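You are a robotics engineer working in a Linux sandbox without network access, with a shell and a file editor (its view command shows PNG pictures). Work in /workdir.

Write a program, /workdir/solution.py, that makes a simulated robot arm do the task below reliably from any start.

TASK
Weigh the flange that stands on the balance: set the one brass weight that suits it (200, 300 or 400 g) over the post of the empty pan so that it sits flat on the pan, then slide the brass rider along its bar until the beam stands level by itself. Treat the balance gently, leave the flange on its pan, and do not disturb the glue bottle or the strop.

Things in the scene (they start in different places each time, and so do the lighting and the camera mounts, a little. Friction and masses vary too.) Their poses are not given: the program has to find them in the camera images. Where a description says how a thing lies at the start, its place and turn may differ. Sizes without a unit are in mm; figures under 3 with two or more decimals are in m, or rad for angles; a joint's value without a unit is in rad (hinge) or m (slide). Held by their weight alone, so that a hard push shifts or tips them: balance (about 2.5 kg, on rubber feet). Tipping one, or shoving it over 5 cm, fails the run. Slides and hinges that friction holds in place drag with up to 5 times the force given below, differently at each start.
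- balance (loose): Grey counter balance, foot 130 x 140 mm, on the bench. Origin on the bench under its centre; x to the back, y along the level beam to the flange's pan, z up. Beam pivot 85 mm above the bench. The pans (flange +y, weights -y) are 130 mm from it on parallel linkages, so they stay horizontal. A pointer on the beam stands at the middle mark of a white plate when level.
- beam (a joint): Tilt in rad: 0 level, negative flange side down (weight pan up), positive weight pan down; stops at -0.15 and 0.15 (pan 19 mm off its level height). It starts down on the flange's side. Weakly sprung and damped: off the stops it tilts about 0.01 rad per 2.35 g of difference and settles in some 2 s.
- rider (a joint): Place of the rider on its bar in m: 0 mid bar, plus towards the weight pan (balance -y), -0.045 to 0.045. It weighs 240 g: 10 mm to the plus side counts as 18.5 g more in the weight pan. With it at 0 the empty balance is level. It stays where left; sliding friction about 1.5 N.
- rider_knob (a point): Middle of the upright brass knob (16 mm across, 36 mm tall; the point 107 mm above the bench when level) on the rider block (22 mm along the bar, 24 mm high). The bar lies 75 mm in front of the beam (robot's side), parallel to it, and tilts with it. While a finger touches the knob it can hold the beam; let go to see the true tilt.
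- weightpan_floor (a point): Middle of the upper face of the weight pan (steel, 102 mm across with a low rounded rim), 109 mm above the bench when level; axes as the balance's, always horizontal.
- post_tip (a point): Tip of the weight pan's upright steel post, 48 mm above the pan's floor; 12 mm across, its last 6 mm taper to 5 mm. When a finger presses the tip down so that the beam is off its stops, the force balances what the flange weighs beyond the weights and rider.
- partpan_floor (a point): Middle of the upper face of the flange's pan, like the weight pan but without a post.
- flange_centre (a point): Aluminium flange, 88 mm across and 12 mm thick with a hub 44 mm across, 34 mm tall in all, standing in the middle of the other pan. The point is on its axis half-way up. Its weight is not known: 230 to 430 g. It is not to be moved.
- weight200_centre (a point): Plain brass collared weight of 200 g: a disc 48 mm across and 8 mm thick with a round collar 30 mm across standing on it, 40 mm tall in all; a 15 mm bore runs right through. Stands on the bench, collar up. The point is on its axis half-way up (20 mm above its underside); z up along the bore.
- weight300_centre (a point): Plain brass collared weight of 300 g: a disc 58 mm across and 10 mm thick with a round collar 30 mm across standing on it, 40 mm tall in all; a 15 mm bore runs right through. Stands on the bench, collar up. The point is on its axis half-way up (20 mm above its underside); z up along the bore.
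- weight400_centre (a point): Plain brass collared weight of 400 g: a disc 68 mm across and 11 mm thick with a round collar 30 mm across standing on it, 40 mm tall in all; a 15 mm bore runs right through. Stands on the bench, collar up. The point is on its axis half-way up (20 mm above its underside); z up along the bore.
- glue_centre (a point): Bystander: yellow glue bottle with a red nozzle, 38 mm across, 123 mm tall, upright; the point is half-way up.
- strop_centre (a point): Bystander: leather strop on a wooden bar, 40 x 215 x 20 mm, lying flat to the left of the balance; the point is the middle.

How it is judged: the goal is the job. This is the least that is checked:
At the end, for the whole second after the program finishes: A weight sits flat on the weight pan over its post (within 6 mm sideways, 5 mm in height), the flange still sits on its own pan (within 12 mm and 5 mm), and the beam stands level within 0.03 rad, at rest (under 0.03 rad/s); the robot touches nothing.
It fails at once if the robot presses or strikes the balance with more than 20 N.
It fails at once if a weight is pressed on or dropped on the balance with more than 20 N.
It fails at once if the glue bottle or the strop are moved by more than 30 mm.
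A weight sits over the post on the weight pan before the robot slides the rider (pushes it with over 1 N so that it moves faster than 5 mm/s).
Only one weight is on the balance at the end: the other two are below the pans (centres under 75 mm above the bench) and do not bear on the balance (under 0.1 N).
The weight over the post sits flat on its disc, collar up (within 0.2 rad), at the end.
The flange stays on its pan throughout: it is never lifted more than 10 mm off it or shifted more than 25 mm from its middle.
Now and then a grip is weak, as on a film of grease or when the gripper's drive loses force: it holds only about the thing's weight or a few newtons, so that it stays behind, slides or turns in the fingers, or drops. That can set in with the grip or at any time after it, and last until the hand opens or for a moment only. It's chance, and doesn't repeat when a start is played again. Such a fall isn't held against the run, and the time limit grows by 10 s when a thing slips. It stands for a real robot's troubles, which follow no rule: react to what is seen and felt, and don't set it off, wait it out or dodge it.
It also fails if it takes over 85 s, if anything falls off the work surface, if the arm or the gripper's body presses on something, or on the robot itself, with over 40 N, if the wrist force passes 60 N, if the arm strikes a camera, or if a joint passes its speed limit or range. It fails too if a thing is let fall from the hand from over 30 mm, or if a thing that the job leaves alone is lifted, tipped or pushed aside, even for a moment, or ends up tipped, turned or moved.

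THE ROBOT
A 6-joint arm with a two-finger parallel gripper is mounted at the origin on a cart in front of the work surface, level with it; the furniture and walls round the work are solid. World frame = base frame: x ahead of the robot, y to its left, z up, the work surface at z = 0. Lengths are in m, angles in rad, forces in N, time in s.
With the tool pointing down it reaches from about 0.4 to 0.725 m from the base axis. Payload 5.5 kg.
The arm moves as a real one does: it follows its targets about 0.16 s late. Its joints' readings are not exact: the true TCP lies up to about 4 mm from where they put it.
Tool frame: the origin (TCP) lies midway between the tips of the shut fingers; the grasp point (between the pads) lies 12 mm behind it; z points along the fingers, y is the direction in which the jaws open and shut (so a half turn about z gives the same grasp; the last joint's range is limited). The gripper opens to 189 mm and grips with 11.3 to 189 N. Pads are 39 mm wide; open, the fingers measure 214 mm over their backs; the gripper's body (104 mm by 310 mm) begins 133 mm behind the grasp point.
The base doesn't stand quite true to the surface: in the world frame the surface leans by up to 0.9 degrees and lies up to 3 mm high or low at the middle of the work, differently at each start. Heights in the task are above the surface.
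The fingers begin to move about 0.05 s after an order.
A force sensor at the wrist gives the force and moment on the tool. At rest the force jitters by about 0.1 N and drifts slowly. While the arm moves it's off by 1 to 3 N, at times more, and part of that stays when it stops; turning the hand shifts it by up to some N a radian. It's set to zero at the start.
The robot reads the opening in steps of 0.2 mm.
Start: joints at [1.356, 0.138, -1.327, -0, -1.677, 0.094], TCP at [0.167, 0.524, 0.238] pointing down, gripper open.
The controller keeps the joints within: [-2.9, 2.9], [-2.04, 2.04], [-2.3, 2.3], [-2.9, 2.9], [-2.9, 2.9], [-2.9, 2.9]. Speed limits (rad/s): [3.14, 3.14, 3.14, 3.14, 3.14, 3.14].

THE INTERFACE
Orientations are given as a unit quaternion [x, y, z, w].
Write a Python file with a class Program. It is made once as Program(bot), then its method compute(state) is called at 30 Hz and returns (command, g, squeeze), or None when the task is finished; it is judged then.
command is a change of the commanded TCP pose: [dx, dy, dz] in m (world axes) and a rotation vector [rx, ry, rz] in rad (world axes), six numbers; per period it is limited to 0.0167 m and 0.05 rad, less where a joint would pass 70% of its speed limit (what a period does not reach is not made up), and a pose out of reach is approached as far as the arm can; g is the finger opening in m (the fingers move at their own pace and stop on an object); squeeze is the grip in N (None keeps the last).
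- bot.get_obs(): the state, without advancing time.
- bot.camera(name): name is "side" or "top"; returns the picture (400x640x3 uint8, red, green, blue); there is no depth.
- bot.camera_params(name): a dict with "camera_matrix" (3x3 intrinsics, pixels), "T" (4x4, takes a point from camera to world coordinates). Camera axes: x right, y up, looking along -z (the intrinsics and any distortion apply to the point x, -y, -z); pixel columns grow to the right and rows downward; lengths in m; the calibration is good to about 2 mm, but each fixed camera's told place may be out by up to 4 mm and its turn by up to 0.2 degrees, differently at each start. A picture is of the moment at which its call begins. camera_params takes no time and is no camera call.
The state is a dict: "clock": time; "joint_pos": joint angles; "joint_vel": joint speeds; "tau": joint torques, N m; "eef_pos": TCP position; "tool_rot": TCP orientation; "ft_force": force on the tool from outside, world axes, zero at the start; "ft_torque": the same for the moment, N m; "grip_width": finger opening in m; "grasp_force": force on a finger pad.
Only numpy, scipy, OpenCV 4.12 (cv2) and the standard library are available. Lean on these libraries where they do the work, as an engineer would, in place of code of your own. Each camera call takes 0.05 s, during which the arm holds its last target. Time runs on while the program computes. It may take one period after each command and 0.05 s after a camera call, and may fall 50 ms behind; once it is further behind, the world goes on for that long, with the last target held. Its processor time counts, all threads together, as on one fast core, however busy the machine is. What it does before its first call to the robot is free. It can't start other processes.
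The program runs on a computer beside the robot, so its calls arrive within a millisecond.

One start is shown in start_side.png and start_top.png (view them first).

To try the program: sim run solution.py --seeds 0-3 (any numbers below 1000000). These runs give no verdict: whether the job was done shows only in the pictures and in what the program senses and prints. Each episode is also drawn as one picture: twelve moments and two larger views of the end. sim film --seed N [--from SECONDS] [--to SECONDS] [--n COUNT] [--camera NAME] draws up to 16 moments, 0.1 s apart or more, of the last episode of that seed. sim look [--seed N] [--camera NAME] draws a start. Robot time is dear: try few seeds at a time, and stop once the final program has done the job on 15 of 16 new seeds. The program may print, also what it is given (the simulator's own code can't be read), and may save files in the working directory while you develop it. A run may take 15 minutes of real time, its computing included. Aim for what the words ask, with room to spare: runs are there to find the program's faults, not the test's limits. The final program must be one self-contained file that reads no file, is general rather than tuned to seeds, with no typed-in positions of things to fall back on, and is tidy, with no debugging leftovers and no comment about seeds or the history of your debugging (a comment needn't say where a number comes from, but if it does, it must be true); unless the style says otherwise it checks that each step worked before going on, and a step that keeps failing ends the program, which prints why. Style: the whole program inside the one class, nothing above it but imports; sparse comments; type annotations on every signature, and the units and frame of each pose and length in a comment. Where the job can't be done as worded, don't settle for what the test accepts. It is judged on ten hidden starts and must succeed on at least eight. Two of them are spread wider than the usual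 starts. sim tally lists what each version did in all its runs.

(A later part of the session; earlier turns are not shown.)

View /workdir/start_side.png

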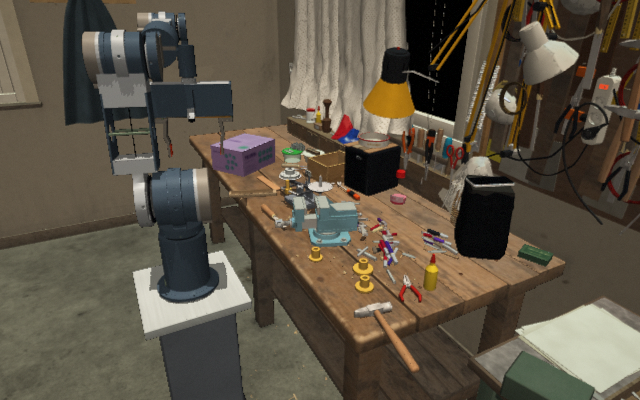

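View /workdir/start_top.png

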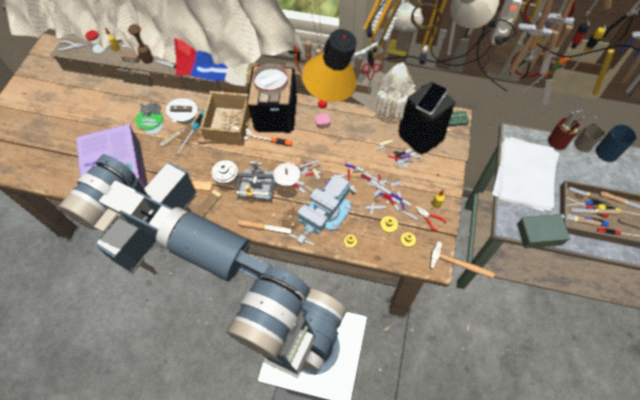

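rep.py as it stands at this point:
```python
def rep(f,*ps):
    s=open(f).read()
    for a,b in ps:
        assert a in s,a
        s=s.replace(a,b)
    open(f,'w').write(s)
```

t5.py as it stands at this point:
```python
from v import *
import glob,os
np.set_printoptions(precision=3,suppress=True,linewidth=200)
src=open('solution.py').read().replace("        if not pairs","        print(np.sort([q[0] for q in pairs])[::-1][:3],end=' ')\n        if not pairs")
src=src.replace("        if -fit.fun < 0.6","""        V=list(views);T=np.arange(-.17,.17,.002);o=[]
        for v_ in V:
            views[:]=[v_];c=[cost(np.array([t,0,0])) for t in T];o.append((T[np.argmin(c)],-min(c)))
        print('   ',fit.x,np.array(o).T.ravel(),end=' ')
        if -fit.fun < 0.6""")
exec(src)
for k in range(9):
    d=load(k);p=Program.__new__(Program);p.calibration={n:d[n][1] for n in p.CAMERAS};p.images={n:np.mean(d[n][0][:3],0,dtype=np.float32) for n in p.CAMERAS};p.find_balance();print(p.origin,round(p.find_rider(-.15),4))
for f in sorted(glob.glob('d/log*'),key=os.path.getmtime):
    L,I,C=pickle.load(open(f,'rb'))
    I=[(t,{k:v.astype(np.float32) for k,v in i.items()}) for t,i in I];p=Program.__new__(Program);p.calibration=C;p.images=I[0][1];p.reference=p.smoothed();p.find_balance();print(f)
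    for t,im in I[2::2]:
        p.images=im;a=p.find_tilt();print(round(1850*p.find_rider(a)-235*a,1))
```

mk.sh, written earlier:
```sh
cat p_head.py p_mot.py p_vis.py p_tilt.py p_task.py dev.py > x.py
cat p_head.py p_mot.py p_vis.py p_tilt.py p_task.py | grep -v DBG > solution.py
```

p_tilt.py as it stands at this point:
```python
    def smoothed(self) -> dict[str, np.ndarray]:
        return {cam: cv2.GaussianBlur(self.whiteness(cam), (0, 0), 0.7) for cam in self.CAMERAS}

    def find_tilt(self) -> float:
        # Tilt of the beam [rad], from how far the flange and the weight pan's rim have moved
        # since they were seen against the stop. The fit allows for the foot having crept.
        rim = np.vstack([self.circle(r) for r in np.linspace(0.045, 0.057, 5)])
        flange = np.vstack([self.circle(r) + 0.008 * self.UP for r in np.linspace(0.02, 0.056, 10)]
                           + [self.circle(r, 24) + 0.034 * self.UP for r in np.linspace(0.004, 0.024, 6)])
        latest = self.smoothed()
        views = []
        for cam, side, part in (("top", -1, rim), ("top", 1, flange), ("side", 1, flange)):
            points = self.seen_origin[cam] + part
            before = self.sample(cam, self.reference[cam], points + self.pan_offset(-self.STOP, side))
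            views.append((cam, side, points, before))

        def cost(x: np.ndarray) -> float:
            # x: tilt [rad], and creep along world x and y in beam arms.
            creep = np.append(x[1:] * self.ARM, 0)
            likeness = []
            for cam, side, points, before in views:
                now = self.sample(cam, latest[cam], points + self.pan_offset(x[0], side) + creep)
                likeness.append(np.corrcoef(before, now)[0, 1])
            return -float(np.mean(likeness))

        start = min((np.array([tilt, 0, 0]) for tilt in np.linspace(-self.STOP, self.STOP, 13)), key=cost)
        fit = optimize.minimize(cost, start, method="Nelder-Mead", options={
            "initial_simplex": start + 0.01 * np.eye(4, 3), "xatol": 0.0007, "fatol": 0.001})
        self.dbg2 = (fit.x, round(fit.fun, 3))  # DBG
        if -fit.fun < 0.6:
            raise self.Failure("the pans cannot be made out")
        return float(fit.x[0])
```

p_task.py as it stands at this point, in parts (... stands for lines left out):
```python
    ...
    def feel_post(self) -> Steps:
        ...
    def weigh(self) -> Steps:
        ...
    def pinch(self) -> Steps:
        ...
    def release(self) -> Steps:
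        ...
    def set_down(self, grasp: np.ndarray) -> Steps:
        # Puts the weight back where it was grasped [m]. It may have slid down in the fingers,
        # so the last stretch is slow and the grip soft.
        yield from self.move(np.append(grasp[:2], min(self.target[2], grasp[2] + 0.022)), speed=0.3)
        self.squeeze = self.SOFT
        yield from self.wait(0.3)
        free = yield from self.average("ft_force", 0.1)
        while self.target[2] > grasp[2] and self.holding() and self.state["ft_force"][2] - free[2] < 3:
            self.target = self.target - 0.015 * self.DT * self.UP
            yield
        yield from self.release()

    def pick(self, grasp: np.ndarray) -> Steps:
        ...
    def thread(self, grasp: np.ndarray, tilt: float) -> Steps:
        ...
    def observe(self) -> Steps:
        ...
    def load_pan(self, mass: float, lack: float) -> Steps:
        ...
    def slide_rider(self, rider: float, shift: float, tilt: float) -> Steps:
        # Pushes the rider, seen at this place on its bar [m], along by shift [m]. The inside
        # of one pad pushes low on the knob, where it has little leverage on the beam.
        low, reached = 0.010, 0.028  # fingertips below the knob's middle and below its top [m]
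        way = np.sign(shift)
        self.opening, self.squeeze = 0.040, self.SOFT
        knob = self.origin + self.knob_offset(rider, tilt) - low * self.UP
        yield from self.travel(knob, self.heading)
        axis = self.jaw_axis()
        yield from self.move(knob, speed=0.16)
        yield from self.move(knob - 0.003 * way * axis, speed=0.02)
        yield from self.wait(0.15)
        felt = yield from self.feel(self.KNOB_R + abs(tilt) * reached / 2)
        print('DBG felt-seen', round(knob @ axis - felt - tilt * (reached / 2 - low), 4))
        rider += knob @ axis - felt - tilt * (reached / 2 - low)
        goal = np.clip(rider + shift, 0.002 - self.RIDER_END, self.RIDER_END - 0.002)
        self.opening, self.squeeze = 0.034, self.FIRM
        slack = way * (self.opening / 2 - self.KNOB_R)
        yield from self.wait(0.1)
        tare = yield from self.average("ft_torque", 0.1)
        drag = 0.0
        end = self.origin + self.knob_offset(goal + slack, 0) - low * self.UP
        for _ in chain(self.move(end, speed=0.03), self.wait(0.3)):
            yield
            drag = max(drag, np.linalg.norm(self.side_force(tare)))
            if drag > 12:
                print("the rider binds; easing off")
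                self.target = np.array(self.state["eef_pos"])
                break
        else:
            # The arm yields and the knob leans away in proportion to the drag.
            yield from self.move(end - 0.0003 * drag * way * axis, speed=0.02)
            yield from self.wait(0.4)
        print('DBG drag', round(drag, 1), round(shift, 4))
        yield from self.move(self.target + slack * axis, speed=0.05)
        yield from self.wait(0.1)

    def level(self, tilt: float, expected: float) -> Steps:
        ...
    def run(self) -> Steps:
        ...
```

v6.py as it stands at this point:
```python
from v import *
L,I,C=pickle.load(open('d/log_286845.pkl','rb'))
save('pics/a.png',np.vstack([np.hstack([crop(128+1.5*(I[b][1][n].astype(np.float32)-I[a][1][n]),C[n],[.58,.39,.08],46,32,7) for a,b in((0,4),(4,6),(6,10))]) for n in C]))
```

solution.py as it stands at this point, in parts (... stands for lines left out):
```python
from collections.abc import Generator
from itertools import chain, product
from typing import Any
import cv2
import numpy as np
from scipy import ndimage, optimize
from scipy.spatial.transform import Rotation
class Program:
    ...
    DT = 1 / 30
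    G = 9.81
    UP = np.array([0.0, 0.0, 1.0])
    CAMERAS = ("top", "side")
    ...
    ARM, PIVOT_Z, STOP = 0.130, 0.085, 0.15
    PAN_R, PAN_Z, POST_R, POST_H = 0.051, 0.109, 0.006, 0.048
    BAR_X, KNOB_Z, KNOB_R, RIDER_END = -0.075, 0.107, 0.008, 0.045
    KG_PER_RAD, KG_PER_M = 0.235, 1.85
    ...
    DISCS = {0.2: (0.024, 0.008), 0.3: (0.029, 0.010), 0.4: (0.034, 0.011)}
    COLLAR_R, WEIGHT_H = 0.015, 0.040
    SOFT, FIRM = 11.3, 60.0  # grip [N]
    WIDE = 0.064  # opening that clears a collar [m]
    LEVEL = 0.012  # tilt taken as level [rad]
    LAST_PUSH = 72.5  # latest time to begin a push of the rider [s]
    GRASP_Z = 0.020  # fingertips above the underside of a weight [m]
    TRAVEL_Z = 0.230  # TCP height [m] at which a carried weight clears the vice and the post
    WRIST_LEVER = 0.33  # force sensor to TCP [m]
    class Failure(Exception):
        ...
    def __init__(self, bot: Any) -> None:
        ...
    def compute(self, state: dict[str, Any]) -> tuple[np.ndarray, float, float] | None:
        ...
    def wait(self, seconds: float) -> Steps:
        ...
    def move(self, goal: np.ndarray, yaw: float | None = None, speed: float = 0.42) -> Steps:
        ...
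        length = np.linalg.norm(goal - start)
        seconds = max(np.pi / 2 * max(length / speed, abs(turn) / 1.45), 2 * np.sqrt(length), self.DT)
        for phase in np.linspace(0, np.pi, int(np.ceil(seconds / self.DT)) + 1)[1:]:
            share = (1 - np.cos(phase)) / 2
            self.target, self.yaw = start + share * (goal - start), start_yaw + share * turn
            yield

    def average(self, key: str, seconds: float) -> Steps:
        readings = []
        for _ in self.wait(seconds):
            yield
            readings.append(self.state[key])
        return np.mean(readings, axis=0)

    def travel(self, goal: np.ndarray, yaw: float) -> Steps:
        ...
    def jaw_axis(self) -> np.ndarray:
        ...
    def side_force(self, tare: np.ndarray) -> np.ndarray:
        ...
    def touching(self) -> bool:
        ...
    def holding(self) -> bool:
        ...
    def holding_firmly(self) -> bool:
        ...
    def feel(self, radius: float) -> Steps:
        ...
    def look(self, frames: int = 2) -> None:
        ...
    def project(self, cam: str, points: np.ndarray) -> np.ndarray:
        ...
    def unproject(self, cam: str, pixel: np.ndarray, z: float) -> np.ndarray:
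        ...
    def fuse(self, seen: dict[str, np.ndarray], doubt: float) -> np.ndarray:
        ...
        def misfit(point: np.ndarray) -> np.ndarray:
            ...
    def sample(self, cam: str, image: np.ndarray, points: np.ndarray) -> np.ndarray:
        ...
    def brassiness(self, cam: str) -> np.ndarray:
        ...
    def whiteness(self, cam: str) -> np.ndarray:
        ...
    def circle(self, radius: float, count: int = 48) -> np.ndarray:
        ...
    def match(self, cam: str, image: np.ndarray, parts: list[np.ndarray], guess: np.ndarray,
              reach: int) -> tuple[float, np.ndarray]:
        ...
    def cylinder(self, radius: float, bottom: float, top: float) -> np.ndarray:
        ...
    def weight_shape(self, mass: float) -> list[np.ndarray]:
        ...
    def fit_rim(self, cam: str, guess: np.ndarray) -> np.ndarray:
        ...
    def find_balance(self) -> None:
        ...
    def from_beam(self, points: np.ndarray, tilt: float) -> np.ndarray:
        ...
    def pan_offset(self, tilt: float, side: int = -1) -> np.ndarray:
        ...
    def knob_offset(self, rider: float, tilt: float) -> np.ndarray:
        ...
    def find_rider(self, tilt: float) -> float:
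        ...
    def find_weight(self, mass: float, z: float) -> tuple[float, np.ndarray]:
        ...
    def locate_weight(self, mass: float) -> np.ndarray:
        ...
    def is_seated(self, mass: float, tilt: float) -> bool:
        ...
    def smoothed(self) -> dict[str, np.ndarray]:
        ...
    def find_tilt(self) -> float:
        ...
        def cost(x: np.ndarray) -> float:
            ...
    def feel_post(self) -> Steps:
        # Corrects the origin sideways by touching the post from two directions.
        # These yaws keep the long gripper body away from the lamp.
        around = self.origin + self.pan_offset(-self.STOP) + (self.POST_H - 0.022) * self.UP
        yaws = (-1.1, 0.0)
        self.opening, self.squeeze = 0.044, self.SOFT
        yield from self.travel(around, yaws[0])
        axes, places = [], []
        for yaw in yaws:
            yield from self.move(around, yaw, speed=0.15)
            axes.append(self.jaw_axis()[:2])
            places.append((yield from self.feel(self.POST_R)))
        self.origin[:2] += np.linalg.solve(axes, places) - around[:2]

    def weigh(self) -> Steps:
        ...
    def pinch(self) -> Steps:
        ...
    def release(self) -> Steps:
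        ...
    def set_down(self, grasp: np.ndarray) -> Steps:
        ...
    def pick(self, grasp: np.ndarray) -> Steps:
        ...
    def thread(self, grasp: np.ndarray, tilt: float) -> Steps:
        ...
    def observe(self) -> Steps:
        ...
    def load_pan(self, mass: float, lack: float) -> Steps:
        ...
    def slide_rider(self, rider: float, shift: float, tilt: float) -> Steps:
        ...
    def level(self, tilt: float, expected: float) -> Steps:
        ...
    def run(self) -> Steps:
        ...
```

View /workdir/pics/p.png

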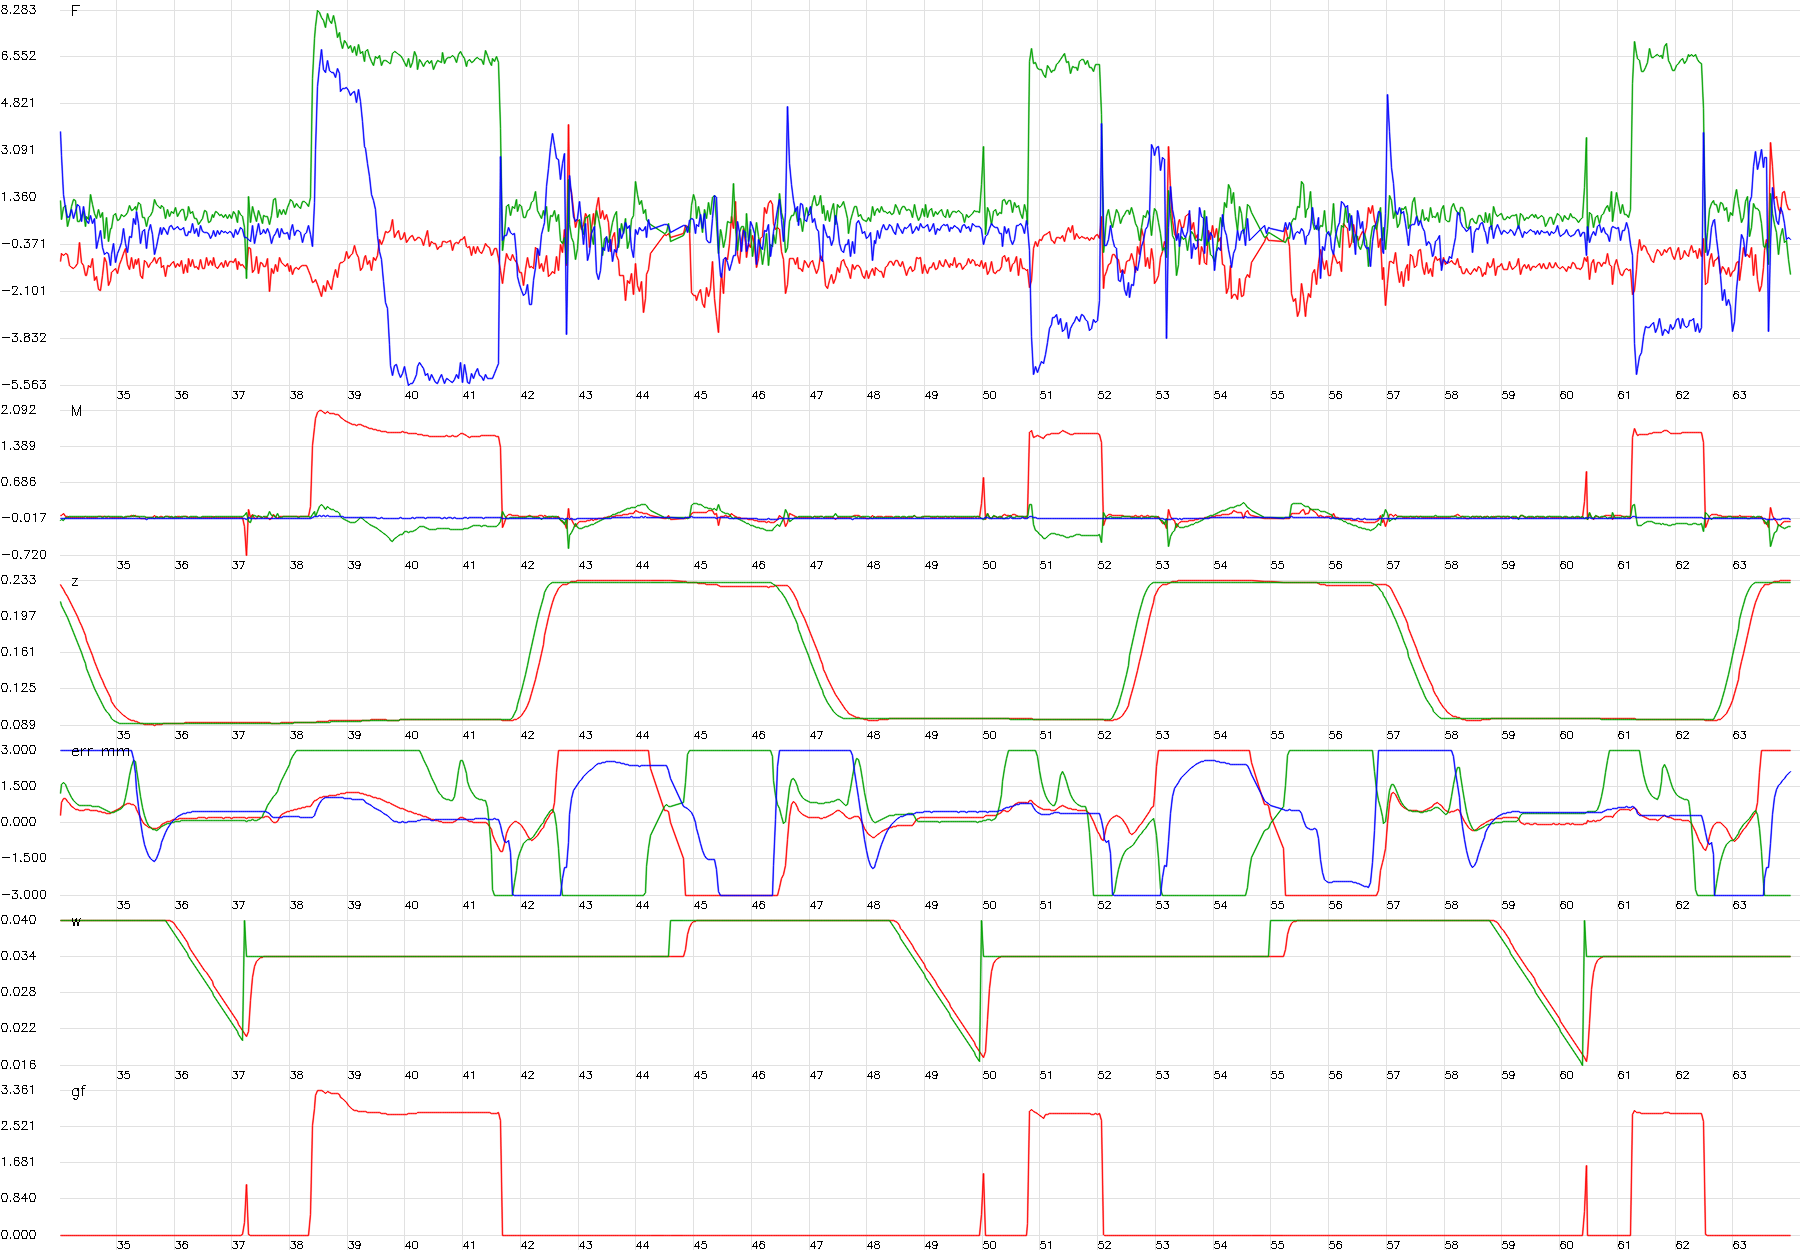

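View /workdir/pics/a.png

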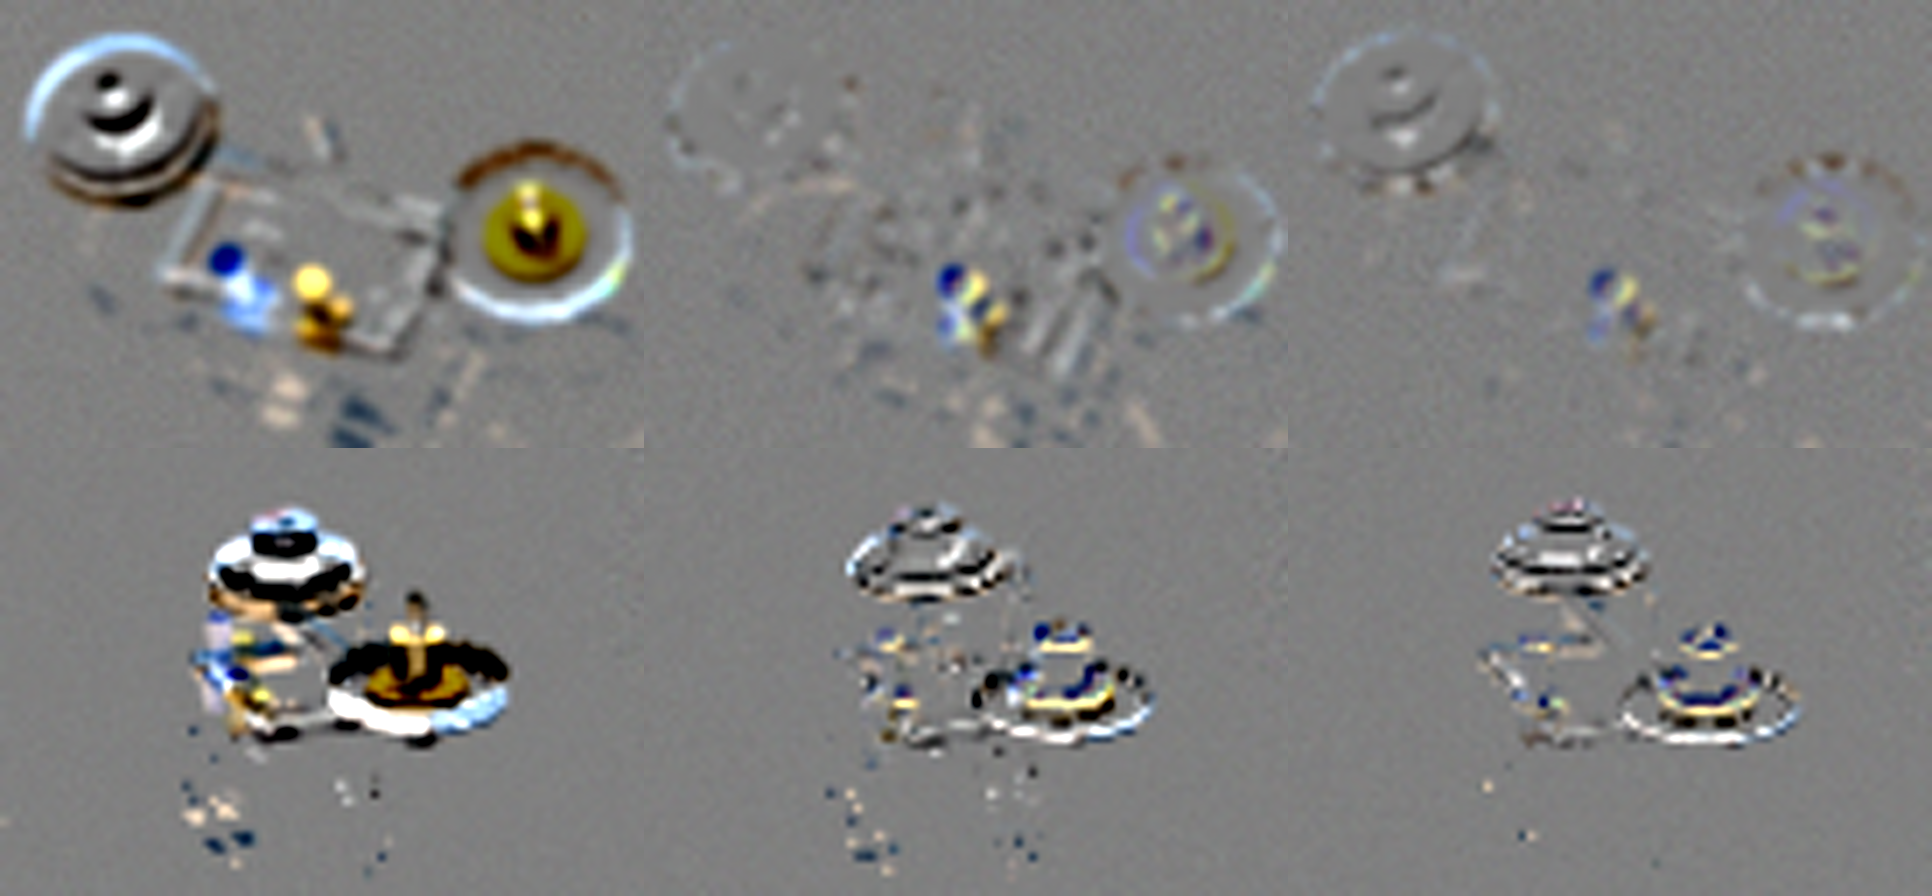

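```bash
cd /workdir; python3 - <<'E'
from rep import rep
rep('p_tilt.py',("the foot having crept.","the foot having shifted."),("# x: tilt [rad], and creep along world x and y in beam arms.","# x: tilt [rad], the foot's twist about z [rad], its creep along world x and y [arms]."),
("np.append(x[1:] * self.ARM, 0)","np.append(x[2:] * self.ARM, 0)\n            twist = Rotation.from_rotvec(x[1] * self.UP)"),
("                now = self.sample(cam, latest[cam], points + self.pan_offset(x[0], side) + creep)","                pan = twist.apply(self.pan_offset(x[0], side)) + creep\n                now = self.sample(cam, latest[cam], points + pan)"),
("return -float(np.mean(likeness))","return float(5 * x[1:] @ x[1:] - np.mean(likeness))"),("[tilt, 0, 0]","[tilt, 0, 0, 0]"),("np.eye(4, 3)","np.eye(5, 4)"))
rep('p_task.py',('''        drag = 0.0
''','''        free = yield from self.average("ft_force", 0.1)
        drag, sunk = 0.0, 0.0
'''),('''self.wait(0.3)):
            yield
''','''self.wait(0.3)):
            # Sink with the knob as it leans, or pad friction lifts the balance off its feet.
            lift = max(free[2] - self.state["ft_force"][2] - 1.0, 0.0) * self.touching()
            sunk = min(sunk + 0.002 * lift * self.DT, 0.003)
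            self.target[2] = min(self.target[2], end[2] - sunk) if sunk else self.target[2]
            yield
'''),("self.move(end - 0.0003","self.move(self.target - 0.0003"))
s=open('p_task.py').read()
s=s.replace('''            self.target[2] = min(self.target[2], end[2] - sunk) if sunk else self.target[2]
''','''            self.target = self.target - sunk * self.UP
''').replace('''        for _ in chain(self.move(end, speed=0.03), self.wait(0.3)):
''','''        path = [self.target for _ in self.move(end, speed=0.03)] + [end] * 9
        for point in path:
''').replace("self.target = self.target - sunk","self.target = point - sunk")
open('p_task.py','w').write(s)
rep('p_head.py',("chain, ",""))
E
sh mk.sh; sed -i 's/\[t,0,0\]/[t,0,0,0]/' t5.py; python3 t5.py | tail -n +10; sim run x.py --seeds 100 | grep -v seated;  sim run x.py --seeds 103 | grep -v seated
```

```text
[2.946 1.87  1.471] d/log_270604.pkl
[2.925 1.665 1.541] d/log_247614.pkl
    [ 0.102 -0.003  0.001 -0.002] [0.106 0.1   0.102 0.95  0.992 0.925] 20.3
    [-0.028 -0.001  0.001  0.003] [-0.03  -0.026 -0.026  0.977  0.993  0.947] 20.5
    [-0.015 -0.002  0.001  0.002] [-0.016 -0.014 -0.012  0.973  0.992  0.956] 21.3
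    [-0.004 -0.001  0.003  0.001] [-0.01  -0.002 -0.002  0.967  0.988  0.961] 22.6
[2.951 1.924] d/log_292744.pkl
[2.925 1.752] d/log_252015.pkl
    [ 0.12   0.001 -0.004 -0.002] [0.126 0.106 0.118 0.923 0.96  0.936] -17.9
    [ 0.006 -0.001 -0.001 -0.001] [0.008 0.002 0.006 0.951 0.986 0.965] -19.0
[2.917 1.827 1.614] d/log_294335.pkl
    [ 0.032  0.001 -0.003 -0.001] [0.036 0.026 0.032 0.953 0.986 0.973] 14.9
    [ 0.016 -0.001 -0.002 -0.   ] [0.02  0.012 0.016 0.953 0.984 0.931] 14.0
    [ 0.008 -0.002 -0.001 -0.001] [0.014 0.006 0.008 0.952 0.98  0.948] 14.4
[2.901 1.992 1.708] d/log_288832.pkl
    [-0.147 -0.001 -0.     0.001] [-0.146 -0.146 -0.148  0.994  0.996  0.974] 22.4
    [0.081 0.003 0.005 0.003] [0.064 0.08  0.084 0.889 0.988 0.962] 26.7
    [0.011 0.002 0.003 0.003] [0.    0.01  0.012 0.913 0.988 0.958] 25.7
[2.938 1.632] d/log_266045.pkl
    [-0.144 -0.    -0.001 -0.001] [-0.14  -0.144 -0.146  0.991  0.997  0.97 ] 23.3
    [ 0.077 -0.001  0.001 -0.001] [0.076 0.078 0.078 0.937 0.993 0.941] 23.1
    [ 0.001 -0.001  0.    -0.002] [0.004 0.    0.    0.949 0.992 0.972] 22.6
[2.927 1.939 1.306] d/log_278876.pkl
    [-0.15  -0.001 -0.    -0.001] [-0.146 -0.15  -0.15   0.993  1.     0.998] -33.4
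[2.951] d/log_279468.pkl
    [ 0.035 -0.     0.001 -0.   ] [0.034 0.036 0.036 0.965 0.981 0.975] -11.8
    [ 0.009 -0.001  0.001  0.001] [0.006 0.01  0.01  0.964 0.981 0.956] -11.9
[2.936] d/log_263078.pkl
    [ 0.152 -0.003  0.003 -0.   ] [0.152 0.158 0.154 0.927 0.989 0.963] 15.5
    [ 0.01  -0.003  0.003 -0.   ] [0.008 0.01  0.014 0.95  0.988 0.958] -57.0
    [ 0.005 -0.002  0.005 -0.002] [-0.002  0.006  0.008  0.954  0.988  0.947] -57.5
[2.954 1.679] d/log_285335.pkl
    [-0.15  -0.    -0.    -0.001] [-0.148 -0.15  -0.15   0.996  0.999  1.   ] -15.9
    [-0.061 -0.002 -0.005 -0.   ] [-0.05  -0.06  -0.062  0.952  0.989  0.931] 2.2
    [-0.008 -0.002 -0.002 -0.002] [ 0.    -0.012 -0.008  0.934  0.99   0.937] 2.8
[2.907 1.649] d/log_301107.pkl
    [ 0.152  0.004  0.003 -0.003] [0.138 0.144 0.152 0.944 0.991 0.869] 22.7
    [-0.046  0.002  0.001 -0.001] [-0.048 -0.046 -0.046  0.97   0.995  0.955] 12.6
    [-0.011  0.004  0.003 -0.001] [-0.022 -0.012 -0.01   0.959  0.991  0.907] 14.4
    [ 0.     0.002  0.001 -0.001] [-0.004  0.     0.     0.955  0.992  0.914] 15.6
[2.955 1.841] d/log_304601.pkl
    [-0.15 -0.   -0.   -0.  ] [-0.15 -0.15 -0.15  1.    1.    1.  ] 73.1
    [-0.124  0.002  0.002  0.   ] [-0.128 -0.128 -0.122  0.982  0.992  0.968] 67.0
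    [0.005 0.004 0.004 0.   ] [-0.008  0.002  0.006  0.974  0.991  0.949] 66.4
[2.951 1.809] d/log_254551.pkl
    [-0.15  0.    0.    0.  ] [-0.15 -0.15 -0.15  1.    1.    1.  ] 64.1
    [-0.031 -0.002  0.    -0.001] [-0.03  -0.032 -0.03   0.984  0.994  0.948] 36.5
    [ 0.007 -0.004 -0.001 -0.001] [0.016 0.004 0.01  0.973 0.991 0.947] 35.6
[2.928 1.711 1.657] d/log_286845.pkl
    [-0.15  0.   -0.   -0.  ] [-0.148 -0.15  -0.15   0.999  1.     0.999] -7.6
    [-0.037  0.002  0.004 -0.002] [-0.044 -0.038 -0.036  0.968  0.996  0.946] 54.7
    [-0.011  0.017  0.001 -0.009] [-0.032 -0.036 -0.016  0.902  0.993  0.918] 59.5
    [ 0.037  0.017  0.002 -0.007] [0.01  0.014 0.034 0.891 0.987 0.937] 60.8
    [ 0.005  0.015  0.001 -0.007] [-0.016 -0.018  0.002  0.908  0.987  0.934] 59.7
seed 100: ran (56.53 s, 0.23 s of it while the program computed)
  peaks (forces smoothed over 0.04 s; joint_speed as a share of its limit): {'wrist_N': 9.2, 'joint_speed': 0.6}
  printed:
    d/log_286845.pkl
    DBG post [0.0048 0.0037]
    DBG dz -0.002
    the flange weighs about 338 g; taking the 300 g weight
    DBG weight 0.0 0.966156256198883 [ 0.4693 -0.0602  0.0005]
    DBG seat 28.3417 0.0215 [-0.     -0.0001  0.0128] [-0.174  -0.7825  0.    ] 60.00196008611965
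    DBG obs 31.975 (array([-0.1494,  0.    , -0.0007, -0.0009]), np.float64(-0.999)) -0.0231 [0.8271 0.0034]
    DBG felt-seen 0.0043
    DBG drag 6.5 0.0436
    DBG obs 44.5083 (array([-0.0636,  0.0003,  0.0015, -0.0017]), np.float64(-0.964)) 0.0232 [0.8208 0.0041]
    DBG felt-seen 0.0017
    DBG drag 5.2 0.0081
    DBG end (array([-0.0023,  0.0023,  0.0036, -0.0028]), np.float64(-0.964)) flange 0.3553
    the beam stands level (tilt -0.002 rad)
seed 100 drawn, picture: /workdir/pics/film_36_100.png
1 run
seed 103: ran (53.53 s, 0.29 s of it while the program computed)
  peaks (forces smoothed over 0.04 s; joint_speed as a share of its limit): {'wrist_N': 6.88, 'joint_speed': 0.68}
  printed:
    d/log_294715.pkl
    DBG post [ 0.0029 -0.0117]
    DBG dz -0.0042
    the flange weighs about 310 g; taking the 300 g weight
    DBG weight 0.0 0.9848981022834777 [ 0.4743 -0.1833 -0.0005]
    DBG seat 28.3 0.0234 [-0.0008 -0.0003  0.0136] [-0.9191 -2.2103  0.    ] 60.000043055042624
    DBG obs 31.9333 (array([-0.0424,  0.0046,  0.0006, -0.0018]), np.float64(-0.973)) 0.0016 [ 0.828  -0.0002]
    DBG felt-seen 0.0014
    DBG drag 6.2 0.0054
    DBG obs 42.1 (array([-0.0127,  0.0054,  0.0015, -0.0022]), np.float64(-0.966)) 0.0068 [ 0.8284 -0.0001]
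    DBG felt-seen 0.0
    DBG drag 6.0 0.0032
    DBG end (array([-0.0021,  0.0041,  0.0015, -0.0012]), np.float64(-0.968)) flange 0.3154
    the beam stands level (tilt -0.002 rad)
seed 103 drawn, picture: /workdir/pics/film_37_103.png
1 run
```

```bash
cd /workdir; python3 - <<'E'
from rep import rep
rep('p_task.py',("0.044, self.SOFT","0.052, self.SOFT"),("drag, sunk = 0.0, 0.0","drag, sunk = 0.0, 0.0  # greatest push [N]; drop below the planned path [m]"),
("        path = [self.target for _ in self.move(end, speed=0.03)] + [end] * 9\n","        path = [point for point, _ in self.plan(end, self.yaw, 0.03)] + [end] * 9\n"))
s=open('p_mot.py').read();a,b=s.index('    def move'),s.index('    def average')
open('p_mot.py','w').write(s[:a]+'''    def plan(self, goal: np.ndarray, yaw: float, speed: float) -> list[tuple[np.ndarray, float]]:
        # A smooth straight path of the TCP to goal [m] and yaw [rad], peaking at speed [m/s].
        step, turn = goal - self.target, yaw - self.yaw
        length = np.linalg.norm(step)
        seconds = max(np.pi / 2 * max(length / speed, abs(turn) / 1.45), 2 * np.sqrt(length), self.DT)
        shares = (1 - np.cos(np.linspace(0, np.pi, int(np.ceil(seconds / self.DT)) + 1)[1:])) / 2
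        return [(self.target + share * step, self.yaw + share * turn) for share in shares]

    def move(self, goal: np.ndarray, yaw: float | None = None, speed: float = 0.42) -> Steps:
        # Follows that path to goal [m] and yaw [rad]; no yaw keeps the present one.
        for pose in self.plan(goal, self.yaw if yaw is None else yaw, speed):
            self.target, self.yaw = pose
            yield

'''+s[b:])
E
sh mk.sh; sim run solution.py --seeds 200-207 | grep -v "printed:"
```

```text
seed 200: ran (47.19 s, 0.19 s of it while the program computed)
  peaks (forces smoothed over 0.04 s; joint_speed as a share of its limit): {'wrist_N': 9.46, 'joint_speed': 0.65}
    the flange weighs about 373 g; taking the 400 g weight
    the beam stands level (tilt 0.000 rad)
seed 201: ran (58.36 s, 0.23 s of it while the program computed)
  peaks (forces smoothed over 0.04 s; joint_speed as a share of its limit): {'wrist_N': 9.01, 'joint_speed': 0.66}
    the flange weighs about 328 g; taking the 300 g weight
    the beam stands level (tilt -0.002 rad)
seed 202: ran (45.88 s, 0.24 s of it while the program computed)
  peaks (forces smoothed over 0.04 s; joint_speed as a share of its limit): {'wrist_N': 6.76, 'joint_speed': 0.67}
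    the flange weighs about 272 g; taking the 300 g weight
    the beam stands level (tilt 0.007 rad)
seed 203: ran (55.98 s, 0.17 s of it while the program computed)
  peaks (forces smoothed over 0.04 s; joint_speed as a share of its limit): {'wrist_N': 7.55, 'joint_speed': 0.61}
    the flange weighs about 372 g; taking the 400 g weight
    the beam stands level (tilt -0.001 rad)
seed 204: ran (46.87 s, 0.23 s of it while the program computed)
  peaks (forces smoothed over 0.04 s; joint_speed as a share of its limit): {'wrist_N': 6.94, 'joint_speed': 0.61}
    the flange weighs about 304 g; taking the 300 g weight
    the beam stands level (tilt -0.007 rad)
seed 205: ran (57.07 s, 0.17 s of it while the program computed)
  peaks (forces smoothed over 0.04 s; joint_speed as a share of its limit): {'wrist_N': 10.83, 'joint_speed': 0.66}
    the flange weighs about 371 g; taking the 400 g weight
    the beam stands level (tilt -0.001 rad)
seed 206: ran (56.43 s, 0.23 s of it while the program computed)
  peaks (forces smoothed over 0.04 s; joint_speed as a share of its limit): {'wrist_N': 5.75, 'joint_speed': 0.65}
    the flange weighs about 227 g; taking the 200 g weight
    the beam stands level (tilt -0.001 rad)
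seed 207: ran (56.78 s, 0.28 s of it while the program computed)
  peaks (forces smoothed over 0.04 s; joint_speed as a share of its limit): {'wrist_N': 9.69, 'joint_speed': 0.62}
    the flange weighs about 354 g; taking the 400 g weight
    the beam stands level (tilt 0.001 rad)
seed 200 drawn, picture: /workdir/pics/film_45_200.png
seed 201 drawn, picture: /workdir/pics/film_45_201.png
seed 202 drawn, picture: /workdir/pics/film_45_202.png
seed 203 drawn, picture: /workdir/pics/film_45_203.png
seed 204 drawn, picture: /workdir/pics/film_45_204.png
seed 205 drawn, picture: /workdir/pics/film_45_205.png
seed 206 drawn, picture: /workdir/pics/film_45_206.png
seed 207 drawn, picture: /workdir/pics/film_45_207.png
8 run
```

```bash
cd /workdir; sim run solution.py --seeds 208-215 | grep -v "printed:\|drawn"; cat > v7.py <<'E'
import cv2,glob,numpy as np
T=[]
for s in range(200,216):
    f=glob.glob(f'pics/film_*_{s}.png')
    im=cv2.imread(f[0]) if f else np.zeros((1125,1200,3),np.uint8)
    t=cv2.resize(im[825:1005,140:460],None,fx=1.55,fy=1.55,interpolation=cv2.INTER_CUBIC)
    u=cv2.resize(im[825:915,790:950],None,fx=3.1,fy=3.1,interpolation=cv2.INTER_CUBIC)
    cv2.putText(t,str(s),(5,20),0,.7,(255,255,255),2);T.append(np.vstack([t,u]))
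cv2.imwrite('pics/a.png',np.vstack([np.hstack(T[i:i+4]) for i in range(0,16,4)]))
E
python3 v7.py
```

View /workdir/pics/a.png

```text
seed 208: ran (65.61 s, 0.17 s of it while the program computed)
  peaks (forces smoothed over 0.04 s; joint_speed as a share of its limit): {'wrist_N': 9.93, 'joint_speed': 0.65}
    the flange weighs about 420 g; taking the 400 g weight
    the beam stands level (tilt 0.005 rad)
seed 209: ran (45.3 s, 0.2 s of it while the program computed)
  peaks (forces smoothed over 0.04 s; joint_speed as a share of its limit): {'wrist_N': 7.9, 'joint_speed': 0.69}
    the flange weighs about 404 g; taking the 400 g weight
    the beam stands level (tilt 0.004 rad)
seed 210: ran (56.22 s, 0.28 s of it while the program computed)
  peaks (forces smoothed over 0.04 s; joint_speed as a share of its limit): {'wrist_N': 6.63, 'joint_speed': 0.68}
    the flange weighs about 272 g; taking the 300 g weight
    the beam stands level (tilt -0.003 rad)
seed 211: ran (46.38 s, 0.28 s of it while the program computed)
  peaks (forces smoothed over 0.04 s; joint_speed as a share of its limit): {'wrist_N': 9.7, 'joint_speed': 0.63}
    the flange weighs about 309 g; taking the 300 g weight
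    the beam stands level (tilt -0.004 rad)
seed 212: ran (56.28 s, 0.15 s of it while the program computed)
  peaks (forces smoothed over 0.04 s; joint_speed as a share of its limit): {'wrist_N': 6.63, 'joint_speed': 0.7}
    the flange weighs about 289 g; taking the 300 g weight
    the beam stands level (tilt -0.012 rad)
seed 213: ran (64.65 s, 0.18 s of it while the program computed)
  peaks (forces smoothed over 0.04 s; joint_speed as a share of its limit): {'wrist_N': 10.3, 'joint_speed': 0.6}
    the flange weighs about 354 g; taking the 400 g weight
    the beam stands level (tilt -0.008 rad)
seed 214: ran (58.15 s, 0.18 s of it while the program computed)
  peaks (forces smoothed over 0.04 s; joint_speed as a share of its limit): {'wrist_N': 10.95, 'joint_speed': 0.62}
    the flange weighs about 273 g; taking the 300 g weight
    the beam stands level (tilt 0.001 rad)
seed 215: ran (67.97 s, 0.23 s of it while the program computed)
  peaks (forces smoothed over 0.04 s; joint_speed as a share of its limit): {'wrist_N': 11.93, 'joint_speed': 0.65}
    the flange weighs about 299 g; taking the 300 g weight
    the beam stands level (tilt 0.004 rad)
8 run
```

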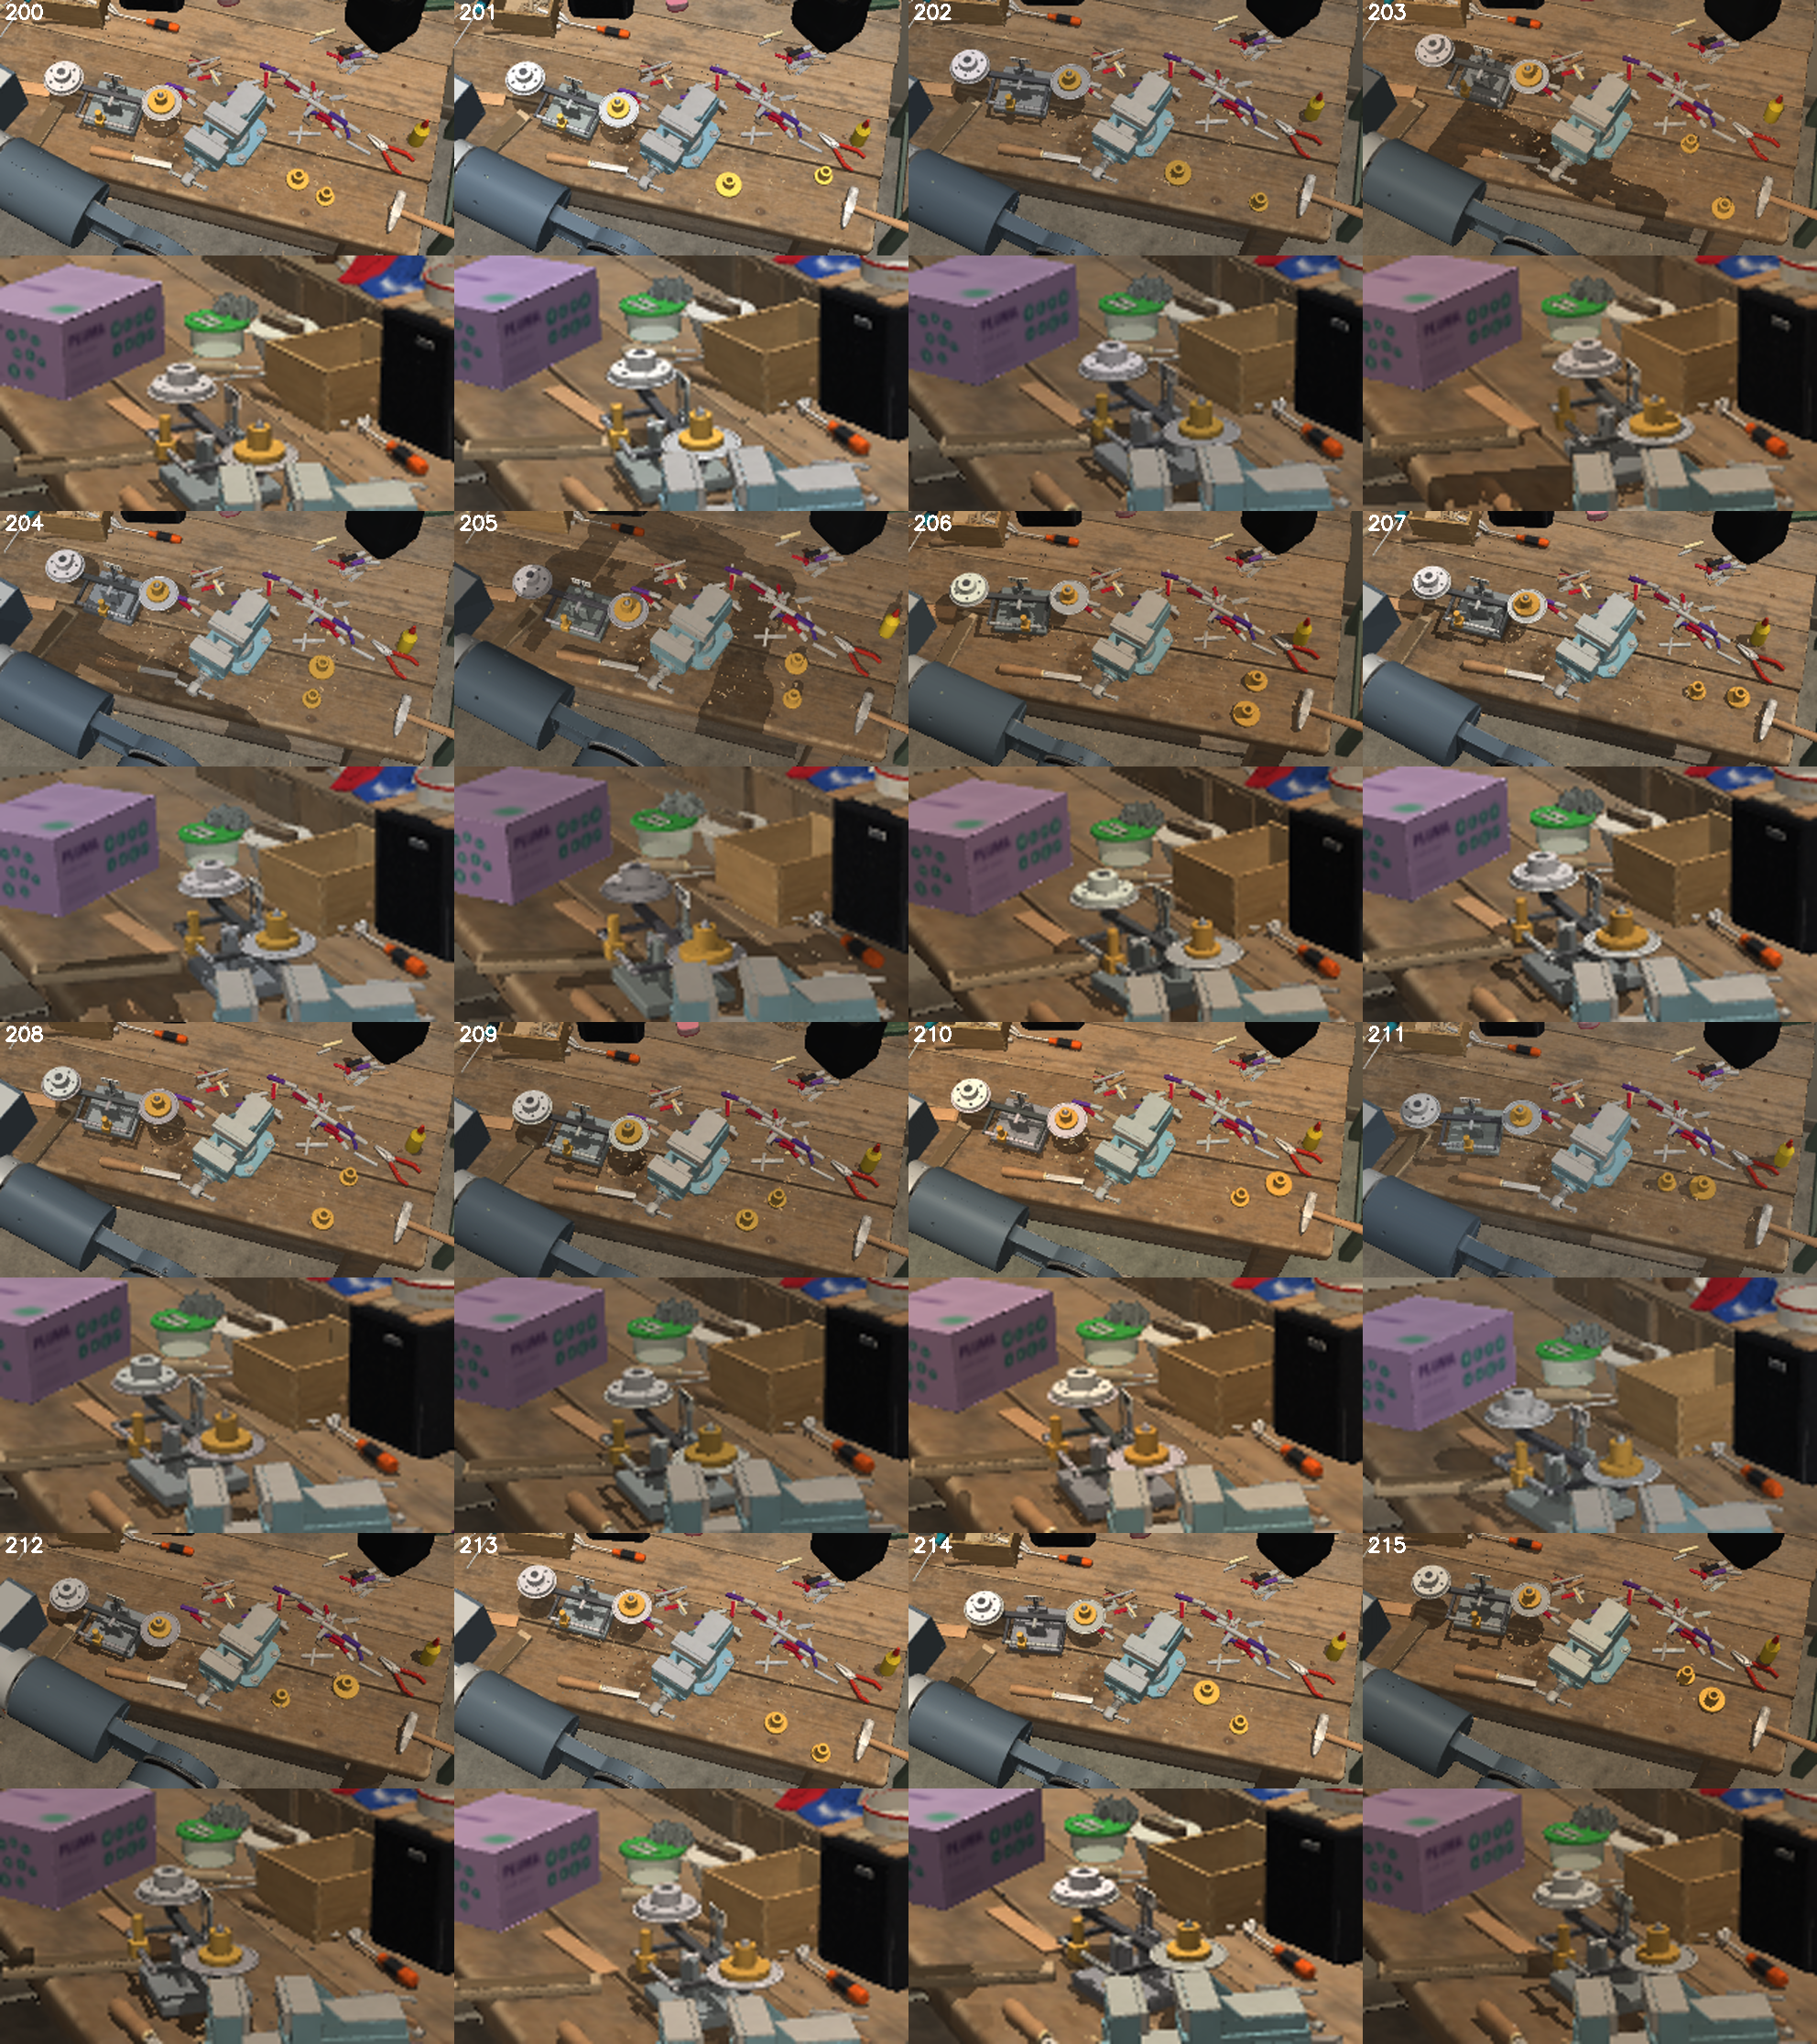

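```bash
cd /workdir; sim tally; python3 - <<'E'
import ast
s=open('solution.py').read();t=ast.parse(s)
print([type(n).__name__ for n in t.body],len(s.splitlines()))
print([f.name for f in ast.walk(t) if isinstance(f,ast.FunctionDef) and (f.returns is None or any(a.annotation is None for a in f.args.args if a.arg!='self'))])
E
grep -niE "dbg|seed|open\(|pickle|lambda" solution.py; mkdir -p dev; for f in *.py mk.sh d __pycache__; do [ $f != solution.py ] && mv $f dev/; done; ls
```

```text
version 1, cap.py: 9 runs, on seeds 0-7,103; peak wrist force 0 N, highest fall 0 mm, largest shift of a thing to be left alone 0 mm
version 2, x.py: 1 runs, on seeds 0; peak wrist force 8 N, highest fall 0 mm, largest shift of a thing to be left alone 0 mm
version 3, x.py: 2 runs, on seeds 0-1; peak wrist force 7 N, highest fall 0 mm, largest shift of a thing to be left alone 0 mm
version 4, x.py: 6 runs, on seeds 2-7; peak wrist force 8 N, highest fall 0 mm, largest shift of a thing to be left alone 0 mm
version 5, x.py: 6 runs, on seeds 8-13; peak wrist force 11 N, highest fall 1 mm, largest shift of a thing to be left alone 0 mm
version 6, x.py: 2 runs, on seeds 8,11; peak wrist force 11 N, highest fall 0 mm, largest shift of a thing to be left alone 0 mm
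version 7, f1.py: 1 runs, on seeds 12; peak wrist force 16 N, highest fall 1 mm, largest shift of a thing to be left alone 0 mm
version 8, f2.py: 1 runs, on seeds 13; peak wrist force 7 N, highest fall 0 mm, largest shift of a thing to be left alone 0 mm
version 9, solution.py: 6 runs, on seeds 100-105; peak wrist force 12 N, highest fall 0 mm, largest shift of a thing to be left alone 0 mm
version 10, x.py: 1 runs, on seeds 100; peak wrist force 9 N, highest fall 0 mm, largest shift of a thing to be left alone 0 mm
version 11, x.py: 2 runs, on seeds 100,103; peak wrist force 9 N, highest fall 0 mm, largest shift of a thing to be left alone 0 mm
version 12, solution.py as it stands: 16 runs, on seeds 200-215; peak wrist force 12 N, highest fall 0 mm, largest shift of a thing to be left alone 0 mm
['ImportFrom', 'ImportFrom', 'ImportFrom', 'Import', 'Import', 'ImportFrom', 'ImportFrom', 'ClassDef'] 602
[]
dev
pics
solution.py
start_side.png
start_top.png
mv: cannot stat '__pycache__': No such file or directory
```

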